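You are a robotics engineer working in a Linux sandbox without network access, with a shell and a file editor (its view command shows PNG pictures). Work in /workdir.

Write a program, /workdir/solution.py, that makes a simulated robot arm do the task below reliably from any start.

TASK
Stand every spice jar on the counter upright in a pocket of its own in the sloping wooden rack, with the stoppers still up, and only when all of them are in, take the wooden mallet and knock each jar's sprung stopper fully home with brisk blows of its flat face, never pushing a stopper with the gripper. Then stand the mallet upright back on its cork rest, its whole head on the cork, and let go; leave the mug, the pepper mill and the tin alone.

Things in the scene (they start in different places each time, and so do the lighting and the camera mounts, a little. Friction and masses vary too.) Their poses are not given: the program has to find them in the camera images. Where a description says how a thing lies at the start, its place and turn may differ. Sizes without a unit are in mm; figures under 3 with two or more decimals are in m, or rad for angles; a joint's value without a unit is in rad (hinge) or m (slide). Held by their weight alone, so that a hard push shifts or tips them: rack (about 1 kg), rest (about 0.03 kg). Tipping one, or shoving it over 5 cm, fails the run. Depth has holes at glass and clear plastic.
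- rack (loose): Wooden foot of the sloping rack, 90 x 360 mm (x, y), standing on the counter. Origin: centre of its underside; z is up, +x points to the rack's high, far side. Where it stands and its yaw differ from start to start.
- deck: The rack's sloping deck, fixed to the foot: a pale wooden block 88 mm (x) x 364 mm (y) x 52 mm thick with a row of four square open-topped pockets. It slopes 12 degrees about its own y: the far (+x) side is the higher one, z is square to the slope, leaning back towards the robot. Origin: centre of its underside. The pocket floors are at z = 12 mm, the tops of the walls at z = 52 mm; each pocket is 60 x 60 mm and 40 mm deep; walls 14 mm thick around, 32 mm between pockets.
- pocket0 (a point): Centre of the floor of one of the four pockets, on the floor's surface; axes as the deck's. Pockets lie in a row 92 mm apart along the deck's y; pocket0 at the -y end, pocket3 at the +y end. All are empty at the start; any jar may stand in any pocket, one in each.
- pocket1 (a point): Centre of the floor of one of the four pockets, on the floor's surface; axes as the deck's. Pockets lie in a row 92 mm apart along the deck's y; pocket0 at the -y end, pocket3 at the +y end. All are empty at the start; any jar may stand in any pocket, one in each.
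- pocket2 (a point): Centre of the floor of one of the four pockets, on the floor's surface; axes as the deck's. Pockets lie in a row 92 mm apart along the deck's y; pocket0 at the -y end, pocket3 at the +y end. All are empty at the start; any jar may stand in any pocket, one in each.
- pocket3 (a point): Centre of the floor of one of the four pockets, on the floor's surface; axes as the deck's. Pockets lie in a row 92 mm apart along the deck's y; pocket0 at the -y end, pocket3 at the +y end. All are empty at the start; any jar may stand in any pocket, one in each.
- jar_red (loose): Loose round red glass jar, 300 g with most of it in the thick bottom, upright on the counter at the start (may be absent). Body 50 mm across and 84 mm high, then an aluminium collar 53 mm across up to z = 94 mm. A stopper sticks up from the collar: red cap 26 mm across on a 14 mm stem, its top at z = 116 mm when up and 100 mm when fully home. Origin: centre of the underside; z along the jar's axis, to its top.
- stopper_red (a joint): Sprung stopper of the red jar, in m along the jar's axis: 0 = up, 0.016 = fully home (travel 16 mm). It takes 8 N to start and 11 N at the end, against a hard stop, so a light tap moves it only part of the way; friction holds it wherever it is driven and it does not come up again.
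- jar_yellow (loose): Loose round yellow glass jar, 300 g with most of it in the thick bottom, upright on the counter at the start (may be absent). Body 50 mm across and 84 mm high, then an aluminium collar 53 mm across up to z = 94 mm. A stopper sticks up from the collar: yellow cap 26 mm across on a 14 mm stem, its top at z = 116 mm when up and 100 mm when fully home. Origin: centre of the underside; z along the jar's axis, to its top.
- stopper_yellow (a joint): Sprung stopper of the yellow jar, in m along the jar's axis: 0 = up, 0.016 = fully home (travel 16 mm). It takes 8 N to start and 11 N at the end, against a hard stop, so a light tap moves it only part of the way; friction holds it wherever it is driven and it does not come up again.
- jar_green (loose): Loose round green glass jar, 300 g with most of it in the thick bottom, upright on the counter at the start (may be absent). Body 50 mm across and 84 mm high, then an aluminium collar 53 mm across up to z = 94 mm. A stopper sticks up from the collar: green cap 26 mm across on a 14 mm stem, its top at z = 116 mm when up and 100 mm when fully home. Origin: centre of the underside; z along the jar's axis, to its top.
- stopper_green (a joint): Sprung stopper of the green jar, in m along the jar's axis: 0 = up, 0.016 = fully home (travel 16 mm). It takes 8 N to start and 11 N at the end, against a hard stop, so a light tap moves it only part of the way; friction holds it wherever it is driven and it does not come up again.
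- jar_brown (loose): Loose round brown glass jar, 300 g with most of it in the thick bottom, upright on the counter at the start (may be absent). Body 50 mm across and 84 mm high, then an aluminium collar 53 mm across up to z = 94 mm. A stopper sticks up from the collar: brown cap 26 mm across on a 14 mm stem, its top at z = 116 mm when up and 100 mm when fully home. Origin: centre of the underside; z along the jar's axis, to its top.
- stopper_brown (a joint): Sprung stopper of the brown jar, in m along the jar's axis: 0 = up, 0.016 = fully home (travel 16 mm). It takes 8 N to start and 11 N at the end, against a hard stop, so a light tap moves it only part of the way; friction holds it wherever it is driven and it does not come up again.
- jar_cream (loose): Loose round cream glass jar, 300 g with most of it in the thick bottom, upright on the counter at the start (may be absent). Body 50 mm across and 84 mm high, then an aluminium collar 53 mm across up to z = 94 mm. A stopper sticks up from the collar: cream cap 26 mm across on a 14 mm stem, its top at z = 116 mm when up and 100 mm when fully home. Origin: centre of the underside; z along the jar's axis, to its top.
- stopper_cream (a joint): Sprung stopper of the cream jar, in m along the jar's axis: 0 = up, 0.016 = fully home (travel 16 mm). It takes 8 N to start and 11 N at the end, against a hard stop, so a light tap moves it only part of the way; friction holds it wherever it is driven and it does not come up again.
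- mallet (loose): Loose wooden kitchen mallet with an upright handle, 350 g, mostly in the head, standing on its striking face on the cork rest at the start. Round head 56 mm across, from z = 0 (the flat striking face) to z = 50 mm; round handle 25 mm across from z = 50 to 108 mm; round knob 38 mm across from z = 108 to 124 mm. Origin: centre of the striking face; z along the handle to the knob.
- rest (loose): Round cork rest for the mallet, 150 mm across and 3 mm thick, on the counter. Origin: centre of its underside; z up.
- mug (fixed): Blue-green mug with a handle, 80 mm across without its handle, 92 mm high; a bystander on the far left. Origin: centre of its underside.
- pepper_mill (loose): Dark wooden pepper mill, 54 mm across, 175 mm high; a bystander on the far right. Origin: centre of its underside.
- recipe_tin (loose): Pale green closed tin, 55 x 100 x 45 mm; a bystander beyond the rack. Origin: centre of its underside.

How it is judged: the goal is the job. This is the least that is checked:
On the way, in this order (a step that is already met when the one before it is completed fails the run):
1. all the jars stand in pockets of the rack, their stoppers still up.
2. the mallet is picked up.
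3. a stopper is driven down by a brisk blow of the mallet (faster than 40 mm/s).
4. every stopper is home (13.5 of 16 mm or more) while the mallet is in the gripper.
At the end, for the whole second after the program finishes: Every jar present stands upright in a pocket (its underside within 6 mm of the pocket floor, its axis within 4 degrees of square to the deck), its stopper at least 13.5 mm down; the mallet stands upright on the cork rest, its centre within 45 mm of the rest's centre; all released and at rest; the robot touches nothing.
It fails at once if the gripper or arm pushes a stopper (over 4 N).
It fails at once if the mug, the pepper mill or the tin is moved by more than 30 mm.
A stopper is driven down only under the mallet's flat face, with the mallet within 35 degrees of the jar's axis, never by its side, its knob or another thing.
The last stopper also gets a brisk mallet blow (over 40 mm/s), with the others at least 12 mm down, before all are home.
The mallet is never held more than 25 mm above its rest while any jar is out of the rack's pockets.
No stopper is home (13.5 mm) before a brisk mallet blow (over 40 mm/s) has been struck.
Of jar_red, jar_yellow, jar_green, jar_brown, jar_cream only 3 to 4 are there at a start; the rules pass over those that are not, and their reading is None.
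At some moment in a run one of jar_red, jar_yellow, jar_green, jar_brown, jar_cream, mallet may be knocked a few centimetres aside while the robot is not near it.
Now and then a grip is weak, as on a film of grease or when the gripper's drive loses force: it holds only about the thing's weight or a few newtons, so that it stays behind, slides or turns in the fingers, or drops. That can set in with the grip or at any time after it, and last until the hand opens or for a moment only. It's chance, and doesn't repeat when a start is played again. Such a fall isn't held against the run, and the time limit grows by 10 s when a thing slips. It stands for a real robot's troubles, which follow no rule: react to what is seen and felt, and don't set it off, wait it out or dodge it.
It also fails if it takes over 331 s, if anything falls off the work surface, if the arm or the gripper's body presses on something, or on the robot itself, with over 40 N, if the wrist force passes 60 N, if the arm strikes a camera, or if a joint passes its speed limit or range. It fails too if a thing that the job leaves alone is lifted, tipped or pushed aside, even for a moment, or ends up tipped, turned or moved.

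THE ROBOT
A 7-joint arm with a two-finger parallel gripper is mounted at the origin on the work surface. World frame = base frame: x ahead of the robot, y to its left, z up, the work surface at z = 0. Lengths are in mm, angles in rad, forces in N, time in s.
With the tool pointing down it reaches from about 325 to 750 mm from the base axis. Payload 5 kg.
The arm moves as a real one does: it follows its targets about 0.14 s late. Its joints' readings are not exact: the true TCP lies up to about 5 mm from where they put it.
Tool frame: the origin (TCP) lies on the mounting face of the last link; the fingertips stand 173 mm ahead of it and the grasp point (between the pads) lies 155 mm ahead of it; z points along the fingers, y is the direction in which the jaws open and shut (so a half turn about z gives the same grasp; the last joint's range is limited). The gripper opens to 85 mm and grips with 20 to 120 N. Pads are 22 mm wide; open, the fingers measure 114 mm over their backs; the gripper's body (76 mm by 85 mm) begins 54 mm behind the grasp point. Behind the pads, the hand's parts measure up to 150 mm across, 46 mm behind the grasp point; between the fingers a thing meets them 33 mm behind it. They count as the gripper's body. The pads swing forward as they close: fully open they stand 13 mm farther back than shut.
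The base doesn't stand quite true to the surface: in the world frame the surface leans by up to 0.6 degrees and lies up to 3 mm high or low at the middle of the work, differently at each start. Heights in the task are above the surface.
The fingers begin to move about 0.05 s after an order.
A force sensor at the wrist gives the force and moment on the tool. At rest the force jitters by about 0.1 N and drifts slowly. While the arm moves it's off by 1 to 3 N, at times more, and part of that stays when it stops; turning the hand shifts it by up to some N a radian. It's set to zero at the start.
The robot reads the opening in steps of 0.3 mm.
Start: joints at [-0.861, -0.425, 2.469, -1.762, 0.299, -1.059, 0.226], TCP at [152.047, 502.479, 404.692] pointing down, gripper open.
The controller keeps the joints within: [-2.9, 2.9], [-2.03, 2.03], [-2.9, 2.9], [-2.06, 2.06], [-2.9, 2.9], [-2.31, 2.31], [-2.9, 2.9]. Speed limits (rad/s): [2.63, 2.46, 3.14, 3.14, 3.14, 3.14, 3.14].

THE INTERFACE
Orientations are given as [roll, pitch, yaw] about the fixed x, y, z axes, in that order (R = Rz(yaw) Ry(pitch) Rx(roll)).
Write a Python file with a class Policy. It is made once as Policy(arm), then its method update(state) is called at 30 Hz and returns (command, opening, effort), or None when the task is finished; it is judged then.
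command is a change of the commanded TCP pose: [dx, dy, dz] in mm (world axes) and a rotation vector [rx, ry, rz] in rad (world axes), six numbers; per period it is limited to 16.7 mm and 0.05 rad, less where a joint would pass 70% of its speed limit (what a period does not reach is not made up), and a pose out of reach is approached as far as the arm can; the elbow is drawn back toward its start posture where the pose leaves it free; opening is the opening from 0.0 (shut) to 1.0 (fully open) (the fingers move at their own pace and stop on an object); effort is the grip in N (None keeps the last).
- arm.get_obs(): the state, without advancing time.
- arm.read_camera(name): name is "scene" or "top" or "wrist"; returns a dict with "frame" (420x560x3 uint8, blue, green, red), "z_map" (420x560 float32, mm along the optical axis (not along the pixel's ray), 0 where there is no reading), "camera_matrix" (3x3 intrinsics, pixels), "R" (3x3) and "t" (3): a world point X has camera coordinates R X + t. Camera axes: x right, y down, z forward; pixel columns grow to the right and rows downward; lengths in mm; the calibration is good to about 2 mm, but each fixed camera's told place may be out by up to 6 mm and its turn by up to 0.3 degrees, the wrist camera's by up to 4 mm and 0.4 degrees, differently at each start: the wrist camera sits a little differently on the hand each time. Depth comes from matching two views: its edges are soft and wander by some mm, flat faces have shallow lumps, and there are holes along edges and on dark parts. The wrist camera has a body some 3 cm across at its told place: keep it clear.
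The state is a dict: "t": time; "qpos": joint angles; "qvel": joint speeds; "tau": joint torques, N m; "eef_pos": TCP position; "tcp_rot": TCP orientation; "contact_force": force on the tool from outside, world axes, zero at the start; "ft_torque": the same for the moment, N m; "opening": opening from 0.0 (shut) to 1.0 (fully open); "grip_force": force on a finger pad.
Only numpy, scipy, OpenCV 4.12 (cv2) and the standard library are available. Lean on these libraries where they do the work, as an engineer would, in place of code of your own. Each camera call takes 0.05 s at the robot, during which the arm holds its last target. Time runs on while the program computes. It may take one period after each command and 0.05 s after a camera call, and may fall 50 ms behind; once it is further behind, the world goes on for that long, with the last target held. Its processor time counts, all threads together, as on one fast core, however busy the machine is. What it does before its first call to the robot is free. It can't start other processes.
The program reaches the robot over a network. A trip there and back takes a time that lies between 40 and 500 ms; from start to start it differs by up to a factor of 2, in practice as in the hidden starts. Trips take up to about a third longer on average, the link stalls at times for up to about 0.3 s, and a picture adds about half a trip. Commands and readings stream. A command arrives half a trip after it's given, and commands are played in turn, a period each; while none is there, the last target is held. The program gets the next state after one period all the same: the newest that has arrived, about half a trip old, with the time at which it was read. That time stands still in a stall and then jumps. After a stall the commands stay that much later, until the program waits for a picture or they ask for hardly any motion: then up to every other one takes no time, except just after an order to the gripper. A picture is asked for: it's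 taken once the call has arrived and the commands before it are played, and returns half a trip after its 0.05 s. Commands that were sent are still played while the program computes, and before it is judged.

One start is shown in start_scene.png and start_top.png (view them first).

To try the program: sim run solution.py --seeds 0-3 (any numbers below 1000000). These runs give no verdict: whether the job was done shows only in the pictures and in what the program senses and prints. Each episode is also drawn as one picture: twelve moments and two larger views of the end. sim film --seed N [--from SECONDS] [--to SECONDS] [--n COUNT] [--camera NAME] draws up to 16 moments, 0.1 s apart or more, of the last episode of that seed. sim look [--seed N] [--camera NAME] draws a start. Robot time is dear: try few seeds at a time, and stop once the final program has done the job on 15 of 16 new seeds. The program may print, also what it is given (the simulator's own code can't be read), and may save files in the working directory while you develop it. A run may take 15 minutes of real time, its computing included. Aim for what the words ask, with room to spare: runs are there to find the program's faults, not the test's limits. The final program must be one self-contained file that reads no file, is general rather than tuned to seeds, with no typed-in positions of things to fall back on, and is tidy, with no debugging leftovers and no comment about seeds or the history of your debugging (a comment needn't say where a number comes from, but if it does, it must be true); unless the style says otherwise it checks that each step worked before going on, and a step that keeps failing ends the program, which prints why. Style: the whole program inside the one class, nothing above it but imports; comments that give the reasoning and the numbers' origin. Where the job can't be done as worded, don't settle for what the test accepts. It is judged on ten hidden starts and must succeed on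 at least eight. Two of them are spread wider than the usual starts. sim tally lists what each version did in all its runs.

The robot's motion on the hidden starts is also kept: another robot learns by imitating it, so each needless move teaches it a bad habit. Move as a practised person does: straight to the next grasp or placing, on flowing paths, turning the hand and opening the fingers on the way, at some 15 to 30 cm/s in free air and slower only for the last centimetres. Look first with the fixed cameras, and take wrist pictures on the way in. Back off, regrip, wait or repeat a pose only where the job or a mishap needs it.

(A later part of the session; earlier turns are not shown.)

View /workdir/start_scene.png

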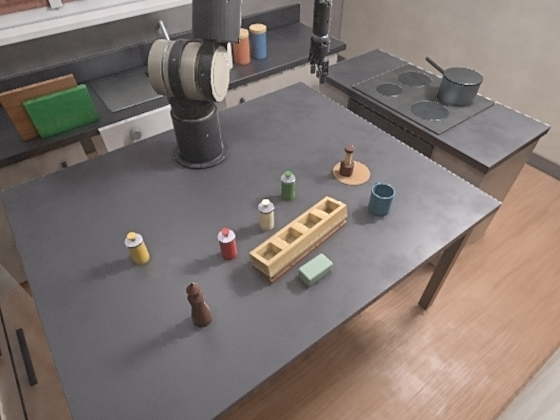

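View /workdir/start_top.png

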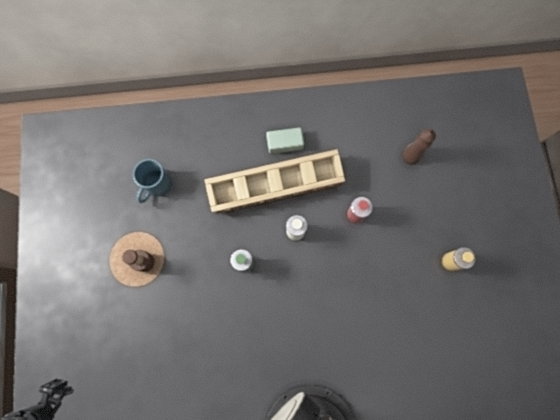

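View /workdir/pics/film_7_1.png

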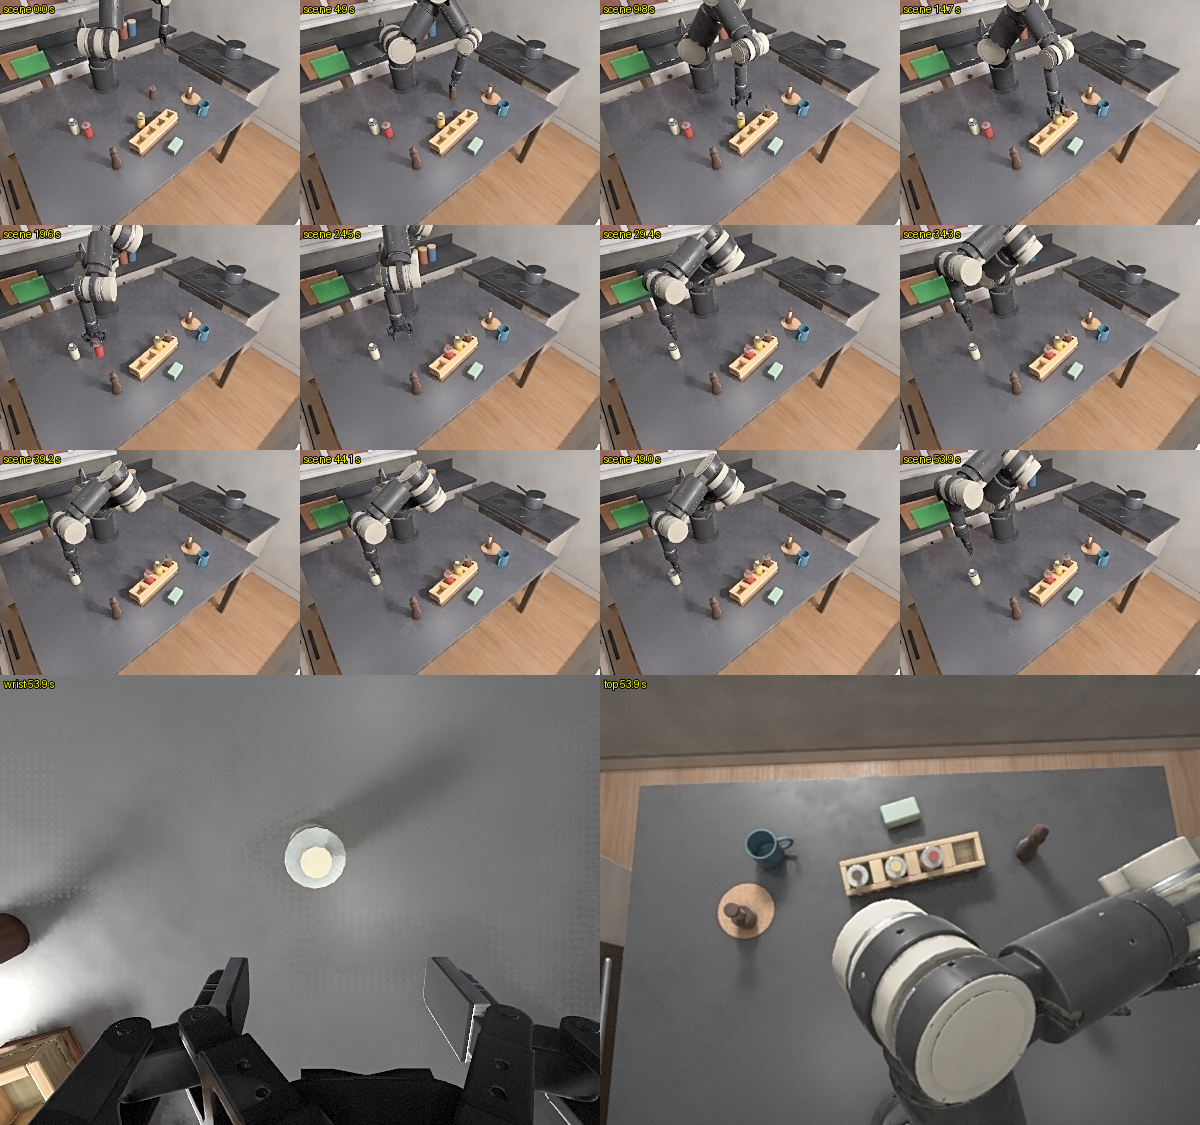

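```bash
cd /workdir/dev; python3 - <<'E'
from tr import *
L,P=load('../data/r218294_3592.pkl')
for tag,st,p,R,o,e in L[::5]:
    if 13<st['t']<37:
        a,Rm=pose(st);print('%.2f'%st['t'],tag[-20:],p.round(),(a-p).round(1),Ro.from_matrix(R*[1,-1,-1]).as_euler('ZYX',degrees=True).round(),(Ro.from_matrix(Rm@R.T).as_rotvec()*57.3).round(1),st['qpos'])
E
```

```text
13.07 cket/put_down/follow [632.  24. 173.] [-1.3 -0.9 16.1] [ 10. -13.  -0.] [ 0.3  0.1 -0. ] [-2.28 -0.59  2.62 -1.71  0.36 -0.71  0.01]
13.24 cket/put_down/follow [635.  24. 159.] [-2.3  1.1 20.7] [ 10. -13.  -0.] [ 0.3 -0.1  0.1] [-2.28 -0.61  2.63 -1.72  0.37 -0.68  0.01]
13.41 cket/put_down/follow [638.  25. 144.] [-4.  -0.  16.9] [ 10. -13.  -0.] [-0.1  0.1  0.1] [-2.3  -0.65  2.65 -1.72  0.38 -0.65 -0.  ]
13.57 cket/put_down/follow [640.  25. 134.] [-3.6 -1.7 11.8] [ 10. -13.  -0.] [-0.2  0.2 -0.1] [-2.32 -0.68  2.66 -1.72  0.4  -0.62 -0.01]
13.74 cket/put_down/follow [641.  25. 129.] [-1.9 -1.1  7. ] [ 10. -13.  -0.] [-0.   0.1 -0.1] [-2.33 -0.7   2.68 -1.72  0.41 -0.6  -0.02]
13.91 cket/put_down/follow [641.  25. 127.] [-0.7 -0.2  3.8] [ 10. -13.  -0.] [ 0. -0. -0.] [-2.33 -0.71  2.68 -1.72  0.41 -0.59 -0.02]
14.07 put_down/settle/wait [642.  25. 126.] [0.  0.4 1.5] [ 10. -13.  -0.] [ 0.1 -0.1  0. ] [-2.34 -0.71  2.69 -1.71  0.42 -0.59 -0.02]
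14.24 ut_down/release/wait [642.  25. 126.] [0.2 0.5 0.6] [ 10. -13.  -0.] [ 0.1 -0.1  0. ] [-2.34 -0.72  2.69 -1.71  0.42 -0.59 -0.03]
14.41 proach/travel/follow [641.  25. 128.] [ 0.6  0.8 -0.9] [ 10. -13.  -0.] [ 0.1 -0.1  0. ] [-2.34 -0.72  2.69 -1.71  0.42 -0.59 -0.03]
14.57 proach/travel/follow [638.  25. 142.] [  3.5   0.3 -14.4] [ 10. -13.  -0.] [ 0.  -0.1 -0.1] [-2.34 -0.72  2.68 -1.71  0.42 -0.59 -0.03]
14.74 proach/travel/follow [632.  23. 171.] [  6.1   0.  -35.5] [ 10. -13.  -0.] [-0.2  0.2 -0.1] [-2.32 -0.7   2.67 -1.72  0.41 -0.61 -0.02]
14.91 proach/travel/follow [616.   1. 184.] [ 18.   21.7 -20.6] [ 10. -13.   0.] [-0.1 -0.2  0.7] [-2.29 -0.64  2.63 -1.72  0.39 -0.65 -0.01]
15.07 proach/travel/follow [594. -33. 188.] [28.7 44.3 -2.8] [  7. -12.   0.] [ 0.2 -1.3  3.2] [-2.27 -0.58  2.6  -1.76  0.38 -0.68 -0.02]
15.24 proach/travel/follow [572. -67. 189.] [29.4 47.1  2.3] [  2. -11.   1.] [ 0.1 -1.8  5.2] [-2.29 -0.53  2.57 -1.82  0.38 -0.68 -0.03]
15.41 proach/travel/follow [ 551. -100.  188.] [28.  43.7  4. ] [-3. -9.  1.] [-0.1 -2.1  6.4] [-2.31 -0.5   2.55 -1.87  0.38 -0.68 -0.02]
15.57 proach/travel/follow [ 531. -131.  186.] [25.9 40.2  2.8] [-8. -7.  1.] [-0.4 -2.1  6.9] [-2.34 -0.49  2.52 -1.9   0.39 -0.7  -0.01]
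15.74 proach/travel/follow [ 511. -163.  184.] [24.9 38.9  2.7] [-14.  -6.   1.] [-0.5 -2.   7.1] [-2.38 -0.49  2.49 -1.91  0.41 -0.72  0.02]
15.91 proach/travel/follow [ 491. -194.  182.] [25.  39.   3.6] [-20.  -4.   1.] [-0.4 -2.1  7.1] [-2.43 -0.5   2.47 -1.92  0.43 -0.75  0.04]
16.07 proach/travel/follow [ 471. -226.  179.] [24.4 39.7  3.6] [-25.  -3.   1.] [-0.4 -1.9  6.7] [-2.49 -0.52  2.46 -1.91  0.44 -0.78  0.05]
16.24 proach/travel/follow [ 450. -260.  175.] [25.4 41.4  4.1] [-30.  -1.   0.] [-0.4 -1.6  5.9] [-2.56 -0.54  2.45 -1.9   0.46 -0.81  0.06]
16.41 proach/travel/follow [ 428. -295.  171.] [26.4 43.2  4.7] [-33.  -0.   0.] [-0.3 -1.2  4.5] [-2.64 -0.56  2.45 -1.89  0.47 -0.83  0.06]
16.57 proach/travel/follow [ 411. -323.  168.] [21.7 35.5  4.3] [-34.  -0.   0.] [-0.2 -0.5  2. ] [-2.74 -0.58  2.46 -1.87  0.48 -0.85  0.05]
16.74 proach/travel/follow [ 404. -334.  166.] [ 8.3 15.3  1.8] [-35.  -0.   0.] [-0.1  0.   0. ] [-2.82 -0.6   2.46 -1.85  0.49 -0.86  0.01]
17.02 rack_jar/pick/follow [ 404. -335.  166.] [-0.6  0.4  0. ] [-35.   0.  -0.] [-0.1  0.1 -0.1] [-2.86 -0.62  2.45 -1.84  0.51 -0.87 -0.05]
17.19 rack_jar/pick/follow [ 404. -341.  156.] [0.7 7.2 9.7] [-35.   0.  -0.] [ 0.1 -0.1  0.2] [-2.86 -0.62  2.45 -1.84  0.51 -0.87 -0.05]
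17.36 rack_jar/pick/follow [ 405. -346.  129.] [ 3.3  9.7 32.4] [-35.   0.  -0.] [ 0.5 -0.8  0.4] [-2.87 -0.64  2.45 -1.83  0.54 -0.86 -0.08]
17.52 rack_jar/pick/follow [ 405. -346.  108.] [ 2.4  2.1 31.4] [-35.   0.  -0.] [ 0.2 -0.6  0. ] [-2.88 -0.72  2.42 -1.82  0.63 -0.84 -0.17]
17.69 rack_jar/pick/follow [ 405. -346.   97.] [-1.9  0.5 13.5] [-35.   0.  -0.] [-0.   0.5 -0. ] [-2.89 -0.81  2.41 -1.82  0.72 -0.81 -0.25]
17.86 rack_jar/pick/follow [ 405. -346.   93.] [-2.   0.4  4.6] [-35.   0.  -0.] [-0.1  0.5  0. ] [-2.89 -0.86  2.39 -1.81  0.78 -0.8  -0.3 ]
18.02 jar/pick/settle/wait [ 405. -346.   92.] [0.1 0.5 1.9] [-35.   0.  -0.] [0. 0. 0.] [-2.89 -0.87  2.39 -1.81  0.81 -0.8  -0.32]
18.19 jar/pick/settle/wait [ 405. -346.   92.] [1.  0.4 1.5] [-35.   0.  -0.] [ 0.1 -0.2  0. ] [-2.89 -0.87  2.38 -1.81  0.82 -0.8  -0.33]
18.36 rack_jar/pick/wait [ 405. -346.   92.] [0.9 0.4 1. ] [-35.   0.  -0.] [ 0.  -0.2  0. ] [-2.89 -0.87  2.38 -1.81  0.82 -0.8  -0.33]
18.52 rack_jar/pick/wait [ 405. -346.   92.] [0.4 0.2 0.5] [-35.   0.  -0.] [ 0.  -0.1  0. ] [-2.89 -0.87  2.38 -1.81  0.82 -0.8  -0.33]
18.69 rack_jar/pick/wait [ 405. -346.   92.] [0.2 0.2 0.3] [-35.   0.  -0.] [-0.  -0.1  0. ] [-2.89 -0.88  2.38 -1.81  0.82 -0.8  -0.33]
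18.86 t_down/travel/follow [ 405. -346.   95.] [ 0.4 -0.2 -2.3] [-35.   0.  -0.] [-0.  -0.1 -0. ] [-2.89 -0.88  2.38 -1.81  0.82 -0.8  -0.33]
19.02 t_down/travel/follow [ 406. -344.  113.] [ -1.4  -1.9 -18.9] [-35.  -0.  -0.] [-0.  -0.  -0.1] [-2.89 -0.87  2.38 -1.81  0.82 -0.8  -0.33]
19.19 t_down/travel/follow [ 424. -324.  133.] [-20.3 -22.1 -25.8] [-33.  -0.  -0.] [ 0.   0.6 -1.5] [-2.88 -0.86  2.35 -1.81  0.8  -0.83 -0.32]
19.36 t_down/travel/follow [ 448. -295.  149.] [-29.9 -36.6 -19. ] [-30.  -1.   0.] [ 0.1  0.8 -4.3] [-2.82 -0.82  2.31 -1.8   0.78 -0.87 -0.28]
19.52 t_down/travel/follow [ 473. -267.  161.] [-28.8 -35.5 -14.1] [-25.  -3.   1.] [ 0.3  1.3 -5.9] [-2.73 -0.79  2.28 -1.8   0.76 -0.89 -0.27]
19.69 t_down/travel/follow [ 496. -240.  171.] [-27.9 -32.7 -11.6] [-19.  -4.   1.] [ 0.4  1.8 -6.9] [-2.66 -0.76  2.28 -1.8   0.74 -0.89 -0.26]
19.86 t_down/travel/follow [ 519. -214.  179.] [-27.6 -32.5  -9.1] [-13.  -6.   1.] [ 0.4  1.9 -7.5] [-2.59 -0.72  2.28 -1.8   0.71 -0.88 -0.28]
20.02 t_down/travel/follow [ 542. -187.  187.] [-27.7 -32.3  -7.3] [-7. -8.  1.] [ 0.5  1.9 -7.6] [-2.54 -0.68  2.3  -1.8   0.68 -0.86 -0.29]
20.19 t_down/travel/follow [ 566. -160.  193.] [-28.5 -33.1  -6.9] [-1. -9.  1.] [ 0.5  1.9 -7.3] [-2.5  -0.66  2.33 -1.78  0.65 -0.84 -0.32]
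20.36 t_down/travel/follow [ 591. -131.  199.] [-30.4 -35.3  -6.3] [  4. -11.   1.] [ 0.4  1.8 -6.7] [-2.47 -0.64  2.36 -1.76  0.62 -0.82 -0.34]
20.52 t_down/travel/follow [ 617. -100.  202.] [-32.2 -37.7  -3.5] [  8. -12.   0.] [ 0.3  1.4 -5.3] [-2.44 -0.63  2.39 -1.73  0.59 -0.81 -0.35]
20.69 t_down/travel/follow [639. -76. 198.] [-26.8 -32.    4. ] [ 10. -12.   0.] [ 0.3  0.5 -2.6] [-2.42 -0.64  2.43 -1.68  0.58 -0.81 -0.35]
20.86 t_down/travel/follow [645. -68. 190.] [-10.4 -12.7  10.4] [ 10. -12.   0.] [ 0.1 -0.1 -0.5] [-2.41 -0.67  2.46 -1.63  0.57 -0.81 -0.33]
21.02 cket/put_down/follow [646. -67. 188.] [-2.4 -1.   1.1] [ 10. -12.   0.] [-0.2  0.3  0.1] [-2.41 -0.7   2.48 -1.61  0.56 -0.81 -0.32]
21.30 cket/put_down/follow [647. -67. 182.] [-1.  -0.8  8. ] [ 10. -12.   0.] [ 0.   0.  -0.1] [-2.42 -0.7   2.49 -1.6   0.56 -0.8  -0.31]
21.47 cket/put_down/follow [650. -67. 167.] [-0.9  1.  19.6] [ 10. -13.   0.] [ 0.1 -0.   0. ] [-2.43 -0.7   2.51 -1.61  0.55 -0.78 -0.31]
21.63 cket/put_down/follow [652. -67. 153.] [-3.   0.1 19.3] [ 10. -13.   0.] [ 0.1 -0.1  0. ] [-2.44 -0.72  2.53 -1.61  0.56 -0.75 -0.31]
21.80 cket/put_down/follow [655. -66. 139.] [-3.8 -1.4 15.9] [ 10. -13.   0.] [-0.1  0.1 -0. ] [-2.46 -0.74  2.56 -1.61  0.57 -0.72 -0.31]
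21.97 cket/put_down/follow [657. -66. 131.] [-3.  -1.   9.8] [ 10. -13.   0.] [-0.1  0.1 -0. ] [-2.48 -0.76  2.59 -1.61  0.57 -0.69 -0.31]
22.13 cket/put_down/follow [657. -66. 127.] [-1.6 -0.5  5.3] [ 10. -13.   0.] [-0.   0.1 -0. ] [-2.49 -0.78  2.6  -1.61  0.57 -0.68 -0.31]
22.30 cket/put_down/follow [658. -66. 126.] [-0.4  0.3  2.8] [ 10. -13.   0.] [ 0.1 -0.  -0. ] [-2.5  -0.78  2.62 -1.61  0.57 -0.67 -0.31]
22.47 put_down/settle/wait [658. -66. 126.] [0.2 0.5 1. ] [ 10. -13.   0.] [ 0.1 -0.1  0. ] [-2.5  -0.78  2.62 -1.61  0.56 -0.66 -0.31]
22.63 ut_down/release/wait [658. -66. 126.] [0.3 0.3 0.4] [ 10. -13.   0.] [ 0. -0.  0.] [-2.5  -0.78  2.63 -1.61  0.56 -0.66 -0.3 ]
22.80 proach/travel/follow [657. -66. 129.] [ 1.1  0.5 -2.5] [ 10. -13.   0.] [ 0.  -0.1  0. ] [-2.5  -0.78  2.63 -1.61  0.55 -0.66 -0.3 ]
22.97 proach/travel/follow [654. -66. 147.] [  4.5   0.7 -18.8] [ 10. -13.   0.] [ 0.  -0.1 -0. ] [-2.5  -0.78  2.63 -1.61  0.55 -0.66 -0.29]
23.13 proach/travel/follow [645. -70. 176.] [  8.    2.1 -35.9] [ 10. -13.   0.] [-0.1  0.2 -0.1] [-2.49 -0.75  2.62 -1.61  0.53 -0.69 -0.28]
23.30 proach/travel/follow [622. -92. 185.] [ 26.7  23.5 -15.3] [  9. -13.   0.] [-0.1 -0.4  1.4] [-2.47 -0.7   2.58 -1.63  0.51 -0.73 -0.27]
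23.47 proach/travel/follow [ 593. -121.  188.] [37.  38.  -1.5] [  5. -12.   1.] [-0.  -1.3  4.2] [-2.46 -0.63  2.56 -1.68  0.49 -0.74 -0.27]
23.63 proach/travel/follow [ 565. -149.  189.] [36.1 37.8  2.6] [  0. -11.   1.] [-0.1 -1.6  6.2] [-2.46 -0.58  2.53 -1.75  0.49 -0.73 -0.27]
23.80 proach/travel/follow [ 539. -175.  188.] [34.2 34.9  4.3] [-6. -9.  1.] [-0.3 -1.9  7.4] [-2.47 -0.55  2.5  -1.81  0.49 -0.73 -0.24]
23.97 proach/travel/follow [ 515. -200.  187.] [32.7 33.1  3.9] [-12.  -8.   2.] [-0.4 -2.   8. ] [-2.49 -0.54  2.46 -1.85  0.5  -0.73 -0.2 ]
24.13 proach/travel/follow [ 490. -225.  185.] [30.8 31.1  2.6] [-19.  -7.   2.] [-0.6 -1.8  8.2] [-2.51 -0.54  2.43 -1.88  0.51 -0.75 -0.16]
24.30 proach/travel/follow [ 466. -250.  183.] [30.3 30.5  2.8] [-26.  -5.   2.] [-0.6 -1.8  8.2] [-2.54 -0.54  2.39 -1.9   0.53 -0.76 -0.12]
24.47 proach/travel/follow [ 442. -275.  181.] [30.6 30.9  3.2] [-32.  -4.   1.] [-0.6 -1.7  8.1] [-2.57 -0.55  2.37 -1.91  0.55 -0.79 -0.08]
24.63 proach/travel/follow [ 417. -301.  178.] [31.3 31.8  3.4] [-38.  -2.   1.] [-0.6 -1.6  7.6] [-2.62 -0.57  2.35 -1.91  0.56 -0.81 -0.04]
24.80 proach/travel/follow [ 390. -328.  175.] [31.9 33.5  3.5] [-43.  -1.   1.] [-0.5 -1.4  6.8] [-2.68 -0.59  2.33 -1.91  0.58 -0.83 -0.01]
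24.97 proach/travel/follow [ 362. -357.  171.] [34.1 35.9  4.1] [-48.  -0.   0.] [-0.4 -1.   5.4] [-2.76 -0.61  2.32 -1.9   0.59 -0.85  0.  ]
25.13 proach/travel/follow [ 338. -382.  168.] [30.9 32.9  4.2] [-49.  -0.   0.] [-0.1 -0.6  2.9] [-2.84 -0.63  2.32 -1.89  0.61 -0.87 -0.02]
25.30 proach/travel/follow [ 327. -393.  166.] [18.4 22.5  6.6] [-50.  -0.   0.] [ 1.3 -1.5  0.5] [-2.9  -0.72  2.2  -1.86  0.77 -0.95 -0.2 ]
25.47 rack_jar/pick/follow [ 326. -395.  166.] [-6.5  1.2  0.3] [-50.   0.  -0.] [-1.2  1.6 -1.3] [-2.91 -0.91  2.03 -1.84  0.92 -1.04 -0.37]
25.75 rack_jar/pick/follow [ 327. -397.  159.] [ 3.8 11.6 12.9] [-50.   0.  -0.] [ 0.1 -1.  -0. ] [-2.9  -0.88  2.03 -1.84  0.95 -1.05 -0.4 ]
25.92 rack_jar/pick/follow [ 328. -399.  134.] [ 4.8 15.  35.3] [-50.   0.  -0.] [ 0.2 -1.6 -0. ] [-2.9  -0.89  2.02 -1.84  0.96 -1.04 -0.41]
26.08 rack_jar/pick/follow [ 328. -399.  110.] [ 4.2 17.3 35.6] [-50.   0.  -0.] [-0.4 -0.4  0. ] [-2.9  -0.98  2.02 -1.86  1.04 -1.04 -0.46]
26.25 rack_jar/pick/follow [ 328. -399.   99.] [ 1.4 20.8 20.9] [-50.   0.  -0.] [-0.9  0.5 -0. ] [-2.9  -1.07  2.01 -1.87  1.14 -1.03 -0.53]
26.42 rack_jar/pick/follow [ 328. -399.   93.] [ 0.9 22.5 11.9] [-50.   0.  -0.] [-1.2  0.8 -0. ] [-2.9  -1.12  2.   -1.88  1.19 -1.04 -0.57]
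26.58 _jar/after_drop/wait [ 330. -376.  102.] [ 0.5 -0.1 -0.5] [-50.   0.  -0.] [-1.3  0.4 -0. ] [-2.9  -1.13  1.99 -1.89  1.22 -1.04 -0.59]
26.75 _jar/after_drop/wait [ 330. -376.  102.] [-0.8 14.6  3.6] [-50.   0.  -0.] [-1.2  0.4 -0.5] [-2.86 -1.13  1.97 -1.92  1.23 -1.05 -0.58]
26.92 search/travel/follow [ 330. -376.  107.] [ 8.1 26.4  2.9] [-50.   0.  -0.] [-1.2 -0.1  0.5] [-2.83 -1.12  1.97 -1.93  1.23 -1.05 -0.58]
27.08 search/travel/follow [ 330. -376.  130.] [  3.5  24.8 -18. ] [-50.   0.  -0.] [-1.1  0.2 -0.1] [-2.83 -1.12  1.96 -1.93  1.22 -1.06 -0.58]
27.25 search/travel/follow [ 330. -376.  171.] [  0.   22.9 -41.3] [-50.   0.  -0.] [-1.2  0.6 -0.3] [-2.83 -1.1   1.92 -1.92  1.19 -1.09 -0.56]
27.42 search/travel/follow [ 330. -376.  215.] [  2.   23.2 -48.2] [-50.   0.  -0.] [-1.2  0.4 -0.2] [-2.8  -1.06  1.85 -1.89  1.12 -1.16 -0.52]
27.58 search/travel/follow [ 330. -376.  247.] [  3.1  23.2 -36.3] [-50.   0.  -0.] [-1.3  0.2 -0.2] [-2.78 -1.    1.77 -1.85  1.03 -1.23 -0.47]
27.75 search/travel/follow [ 330. -376.  259.] [  3.5  23.1 -12. ] [-50.   0.  -0.] [-1.3 -0.  -0.2] [-2.75 -0.94  1.72 -1.81  0.96 -1.29 -0.42]
28.03 proach/travel/follow [ 330. -376.  260.] [ 3.5 24.5  7.3] [-50.   0.  -0.] [-1.1 -0.  -0.1] [-2.73 -0.87  1.73 -1.79  0.88 -1.3  -0.36]
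28.20 proach/travel/follow [ 330. -378.  251.] [ 3.5 25.4 15.2] [-51.   0.  -0.] [-1.3  0.3  1. ] [-2.73 -0.86  1.74 -1.79  0.87 -1.28 -0.34]
28.37 proach/travel/follow [ 329. -381.  236.] [ 4.5 28.4 23.3] [-57.   0.  -0.] [-1.2  0.3  6.5] [-2.72 -0.85  1.77 -1.8   0.86 -1.25 -0.31]
28.53 proach/travel/follow [ 328. -385.  221.] [ 5.6 30.2 26.2] [-67.   0.  -1.] [-0.9 -0.  11.4] [-2.74 -0.85  1.8  -1.81  0.87 -1.22 -0.23]
28.70 proach/travel/follow [ 328. -388.  207.] [ 4.1 29.4 24.7] [-77.   0.  -1.] [-0.9  0.3 12.5] [-2.76 -0.88  1.82 -1.82  0.9  -1.21 -0.1 ]
28.87 proach/travel/follow [ 327. -391.  192.] [ 2.8 29.4 24.8] [-87.   0.  -1.] [-0.8  0.8 12.4] [-2.79 -0.93  1.84 -1.82  0.93 -1.2   0.04]
29.03 proach/travel/follow [ 327. -395.  177.] [ 2.5 29.8 25.4] [-93.   0.  -1.] [-0.7  0.9  9.2] [-2.81 -0.96  1.86 -1.83  0.97 -1.19  0.19]
29.20 proach/travel/follow [ 326. -397.  168.] [ 1.3 28.4 19. ] [-95.   0.  -1.] [-0.8  1.2  3.2] [-2.83 -0.99  1.89 -1.83  0.99 -1.17  0.3 ]
29.48 rack_jar/pick/follow [ 327. -397.  167.] [ 1.2 26.3  7. ] [-95.   0.  -1.] [-0.6  1.1  0.1] [-2.85 -0.98  1.93 -1.84  0.99 -1.13  0.36]
29.65 rack_jar/pick/follow [ 327. -396.  156.] [ 1.1 24.8 18.8] [-95.   0.  -1.] [-0.7  0.9 -0.1] [-2.85 -0.97  1.94 -1.84  0.99 -1.12  0.37]
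29.82 rack_jar/pick/follow [ 328. -396.  128.] [ 1.5 25.3 37.7] [-95.   0.  -1.] [-0.7  1.3  0.1] [-2.85 -0.97  1.97 -1.85  0.99 -1.09  0.37]
29.98 rack_jar/pick/follow [ 328. -396.  107.] [ 3.4 27.1 35.3] [-95.   0.  -1.] [-0.6  0.8  0.2] [-2.86 -0.98  2.02 -1.87  1.02 -1.03  0.36]
30.15 rack_jar/pick/follow [ 328. -396.   97.] [ 1.9 27.  21.5] [-95.   0.  -1.] [-0.5  1.   0.1] [-2.89 -1.01  2.07 -1.88  1.06 -0.99  0.33]
30.32 rack_jar/pick/follow [ 328. -396.   93.] [ 0.7 25.4 12.9] [-95.   0.  -1.] [-0.7  1.2 -0. ] [-2.89 -1.05  2.07 -1.89  1.11 -0.99  0.3 ]
30.48 jar/pick/settle/wait [ 328. -396.   93.] [-0.2 25.4  7.7] [-95.   0.  -1.] [-0.8  1.3 -0.1] [-2.9  -1.09  2.05 -1.88  1.15 -1.    0.27]
30.65 jar/pick/settle/wait [ 328. -396.   93.] [ 0.3 25.5  6. ] [-95.   0.  -1.] [-0.8  1.3 -0. ] [-2.9  -1.1   2.04 -1.88  1.16 -1.01  0.26]
30.82 jar/pick/settle/wait [ 328. -396.   93.] [ 2.1 26.1  7.2] [-95.   0.  -1.] [-0.7  0.9 -0. ] [-2.9  -1.1   2.04 -1.88  1.16 -1.01  0.26]
30.98 r/pick/settle/follow [ 330. -370.  100.] [0.  0.1 0. ] [-95.  -1.  -2.] [-0.  0. -0.] [-2.9  -1.09  2.04 -1.88  1.16 -1.01  0.26]
31.15 r/pick/settle/follow [ 330. -376.   98.] [0.9 7.4 1.5] [-95.  -1.  -1.] [0.  0.1 0.1] [-2.9  -1.1   2.04 -1.88  1.17 -1.02  0.25]
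31.32 r/pick/settle/follow [ 328. -391.   94.] [ 1.4 17.5  6.4] [-95.  -0.  -1.] [-1.   0.8 -0.1] [-2.9  -1.15  1.99 -1.87  1.21 -1.06  0.21]
31.48 r/pick/settle/follow [ 328. -396.   93.] [ 0.2 22.1  2.2] [-95.   0.  -1.] [-1.2  1.3  0.1] [-2.9  -1.17  1.99 -1.87  1.23 -1.06  0.2 ]
31.65 jar/pick/settle/wait [ 328. -396.   93.] [ 4.5 22.8  4.9] [-95.   0.  -1.] [-1.1  0.3  0.1] [-2.9  -1.16  1.99 -1.88  1.24 -1.06  0.2 ]
31.82 rack_jar/pick/wait [ 328. -396.   93.] [ 5.2 22.3  5.6] [-95.   0.  -1.] [-1.2  0.2  0.1] [-2.9  -1.16  1.98 -1.88  1.24 -1.06  0.19]
31.98 rack_jar/pick/wait [ 328. -396.   93.] [ 3.8 21.9  4.4] [-95.   0.  -1.] [-1.3  0.5  0. ] [-2.9  -1.16  1.98 -1.88  1.24 -1.06  0.19]
32.15 rack_jar/pick/wait [ 328. -396.   93.] [ 3.3 21.6  4.2] [-95.   0.  -1.] [-1.3  0.5  0. ] [-2.9  -1.16  1.98 -1.88  1.24 -1.06  0.19]
32.32 rack_jar/pick/wait [ 328. -396.   93.] [ 3.2 21.5  4.3] [-95.   0.  -1.] [-1.3  0.5  0. ] [-2.9  -1.16  1.98 -1.88  1.24 -1.06  0.19]
32.48 rack_jar/pick/wait [ 328. -396.   93.] [ 3.2 21.4  4.3] [-95.   0.  -1.] [-1.3  0.5  0. ] [-2.9  -1.16  1.98 -1.88  1.24 -1.06  0.19]
32.65 rack_jar/pick/wait [ 328. -396.   93.] [ 3.3 21.4  4.3] [-95.   0.  -1.] [-1.3  0.5  0. ] [-2.9  -1.16  1.98 -1.88  1.24 -1.06  0.19]
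32.82 rack_jar/pick/wait [ 328. -396.   93.] [ 3.3 21.4  4.3] [-95.   0.  -1.] [-1.3  0.5  0. ] [-2.9  -1.16  1.98 -1.88  1.24 -1.06  0.19]
32.98 t_down/travel/follow [ 328. -396.   93.] [ 3.3 21.4  4.1] [-95.   0.  -1.] [-1.3  0.5  0. ] [-2.9  -1.16  1.98 -1.88  1.24 -1.06  0.19]
33.15 _jar/after_drop/wait [ 328. -396.   93.] [ 3.3 21.4  4.1] [-95.   0.  -1.] [-1.3  0.5  0. ] [-2.9  -1.16  1.98 -1.88  1.24 -1.06  0.19]
33.32 search/travel/follow [ 328. -396.   95.] [ 3.6 21.2  1.9] [-95.   0.  -1.] [-1.3  0.5 -0. ] [-2.9  -1.16  1.98 -1.88  1.24 -1.06  0.2 ]
33.48 search/travel/follow [ 328. -396.  114.] [  2.5  21.1 -15.5] [-95.   0.  -1.] [-1.3  0.6 -0.1] [-2.9  -1.16  1.98 -1.88  1.23 -1.06  0.2 ]
33.65 search/travel/follow [ 328. -396.  152.] [  0.9  21.4 -39.9] [-95.   0.  -1.] [-1.2  0.8 -0.1] [-2.89 -1.14  1.97 -1.87  1.19 -1.08  0.22]
33.82 search/travel/follow [ 328. -396.  197.] [  2.5  21.3 -50.4] [-95.   0.  -1.] [-1.3  0.6 -0.1] [-2.87 -1.08  1.91 -1.85  1.12 -1.13  0.26]
33.98 search/travel/follow [ 328. -396.  236.] [  3.7  21.3 -45.4] [-95.   0.  -1.] [-1.3  0.4 -0. ] [-2.85 -1.01  1.85 -1.82  1.04 -1.19  0.32]
34.15 search/travel/follow [ 328. -396.  257.] [  4.2  21.2 -24.3] [-95.   0.  -1.] [-1.3  0.2 -0. ] [-2.82 -0.94  1.8  -1.77  0.95 -1.25  0.38]
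34.32 search/travel/follow [ 328. -396.  260.] [ 4.3 21.3 -1.9] [-95.   0.  -1.] [-1.3  0.  -0. ] [-2.8  -0.88  1.78 -1.75  0.88 -1.28  0.43]
34.66 proach/travel/follow [ 328. -396.  255.] [ 3.6 21.6  9.3] [-95.   0.  -1.] [-1.3  0.4 -0. ] [-2.79 -0.83  1.81 -1.74  0.82 -1.27  0.47]
34.83 proach/travel/follow [ 329. -396.  233.] [ 1.9 20.8 27.2] [-95.   0.  -1.] [-1.6  1.  -0.1] [-2.78 -0.82  1.83 -1.75  0.8  -1.24  0.49]
34.99 proach/travel/follow [ 329. -397.  195.] [ 4.2 22.8 47.8] [-95.   0.  -1.] [-1.6  0.5  0.3] [-2.79 -0.8   1.89 -1.78  0.8  -1.18  0.51]
35.16 proach/travel/follow [ 330. -397.  172.] [ 5.3 23.6 37.9] [-95.   0.  -0.] [-1.3  0.3  0.3] [-2.82 -0.81  1.98 -1.82  0.82 -1.1   0.5 ]
35.33 proach/travel/follow [ 330. -397.  167.] [ 3.3 23.1 14.2] [-95.   0.  -0.] [-1.1  0.6  0.2] [-2.85 -0.84  2.05 -1.85  0.85 -1.03  0.49]
35.61 rack_jar/pick/follow [ 330. -397.  165.] [ 3.5 21.2  7.6] [-95.   0.  -0.] [-1.4  0.5  0. ] [-2.86 -0.85  2.06 -1.86  0.87 -1.01  0.48]
35.77 rack_jar/pick/follow [ 330. -397.  146.] [ 4.9 21.5 24.7] [-95.   0.  -1.] [-1.3  0.1  0.1] [-2.86 -0.85  2.07 -1.86  0.87 -1.    0.48]
35.94 rack_jar/pick/follow [ 330. -396.  118.] [ 6.3 22.3 38.7] [-95.   0.  -1.] [-1.2 -0.1  0.2] [-2.87 -0.86  2.1  -1.87  0.9  -0.98  0.47]
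36.11 rack_jar/pick/follow [ 330. -396.  103.] [ 7.1 25.2 27.6] [-95.   0.  -1.] [-0.7 -0.2  0.3] [-2.89 -0.93  2.11 -1.88  0.99 -0.96  0.4 ]
36.27 rack_jar/pick/follow [ 330. -396.   95.] [ 1.  21.2 15.8] [-95.   0.  -1.] [-1.3  0.6 -0.4] [-2.9  -1.08  2.02 -1.87  1.14 -1.03  0.27]
36.44 rack_jar/pick/follow [ 330. -396.   93.] [-4.3 20.7  2.6] [-95.   0.  -1.] [-1.8  2.1 -0.1] [-2.9  -1.17  2.   -1.87  1.21 -1.06  0.22]
36.61 jar/pick/settle/wait [ 330. -396.   93.] [ 4.2 24.   5.3] [-95.   0.  -1.] [-1.3  0.4  0. ] [-2.9  -1.15  1.99 -1.87  1.23 -1.06  0.21]
36.77 jar/pick/settle/wait [ 330. -396.   93.] [ 6.8 23.8  8.4] [-95.   0.  -1.] [-1.3 -0.2 -0.1] [-2.9  -1.15  1.98 -1.87  1.23 -1.07  0.2 ]
36.94 jar/pick/settle/wait [ 330. -396.   93.] [ 4.1 23.6  5.3] [-95.   0.  -1.] [-1.4  0.4  0. ] [-2.9  -1.16  1.98 -1.87  1.23 -1.07  0.2 ]
```

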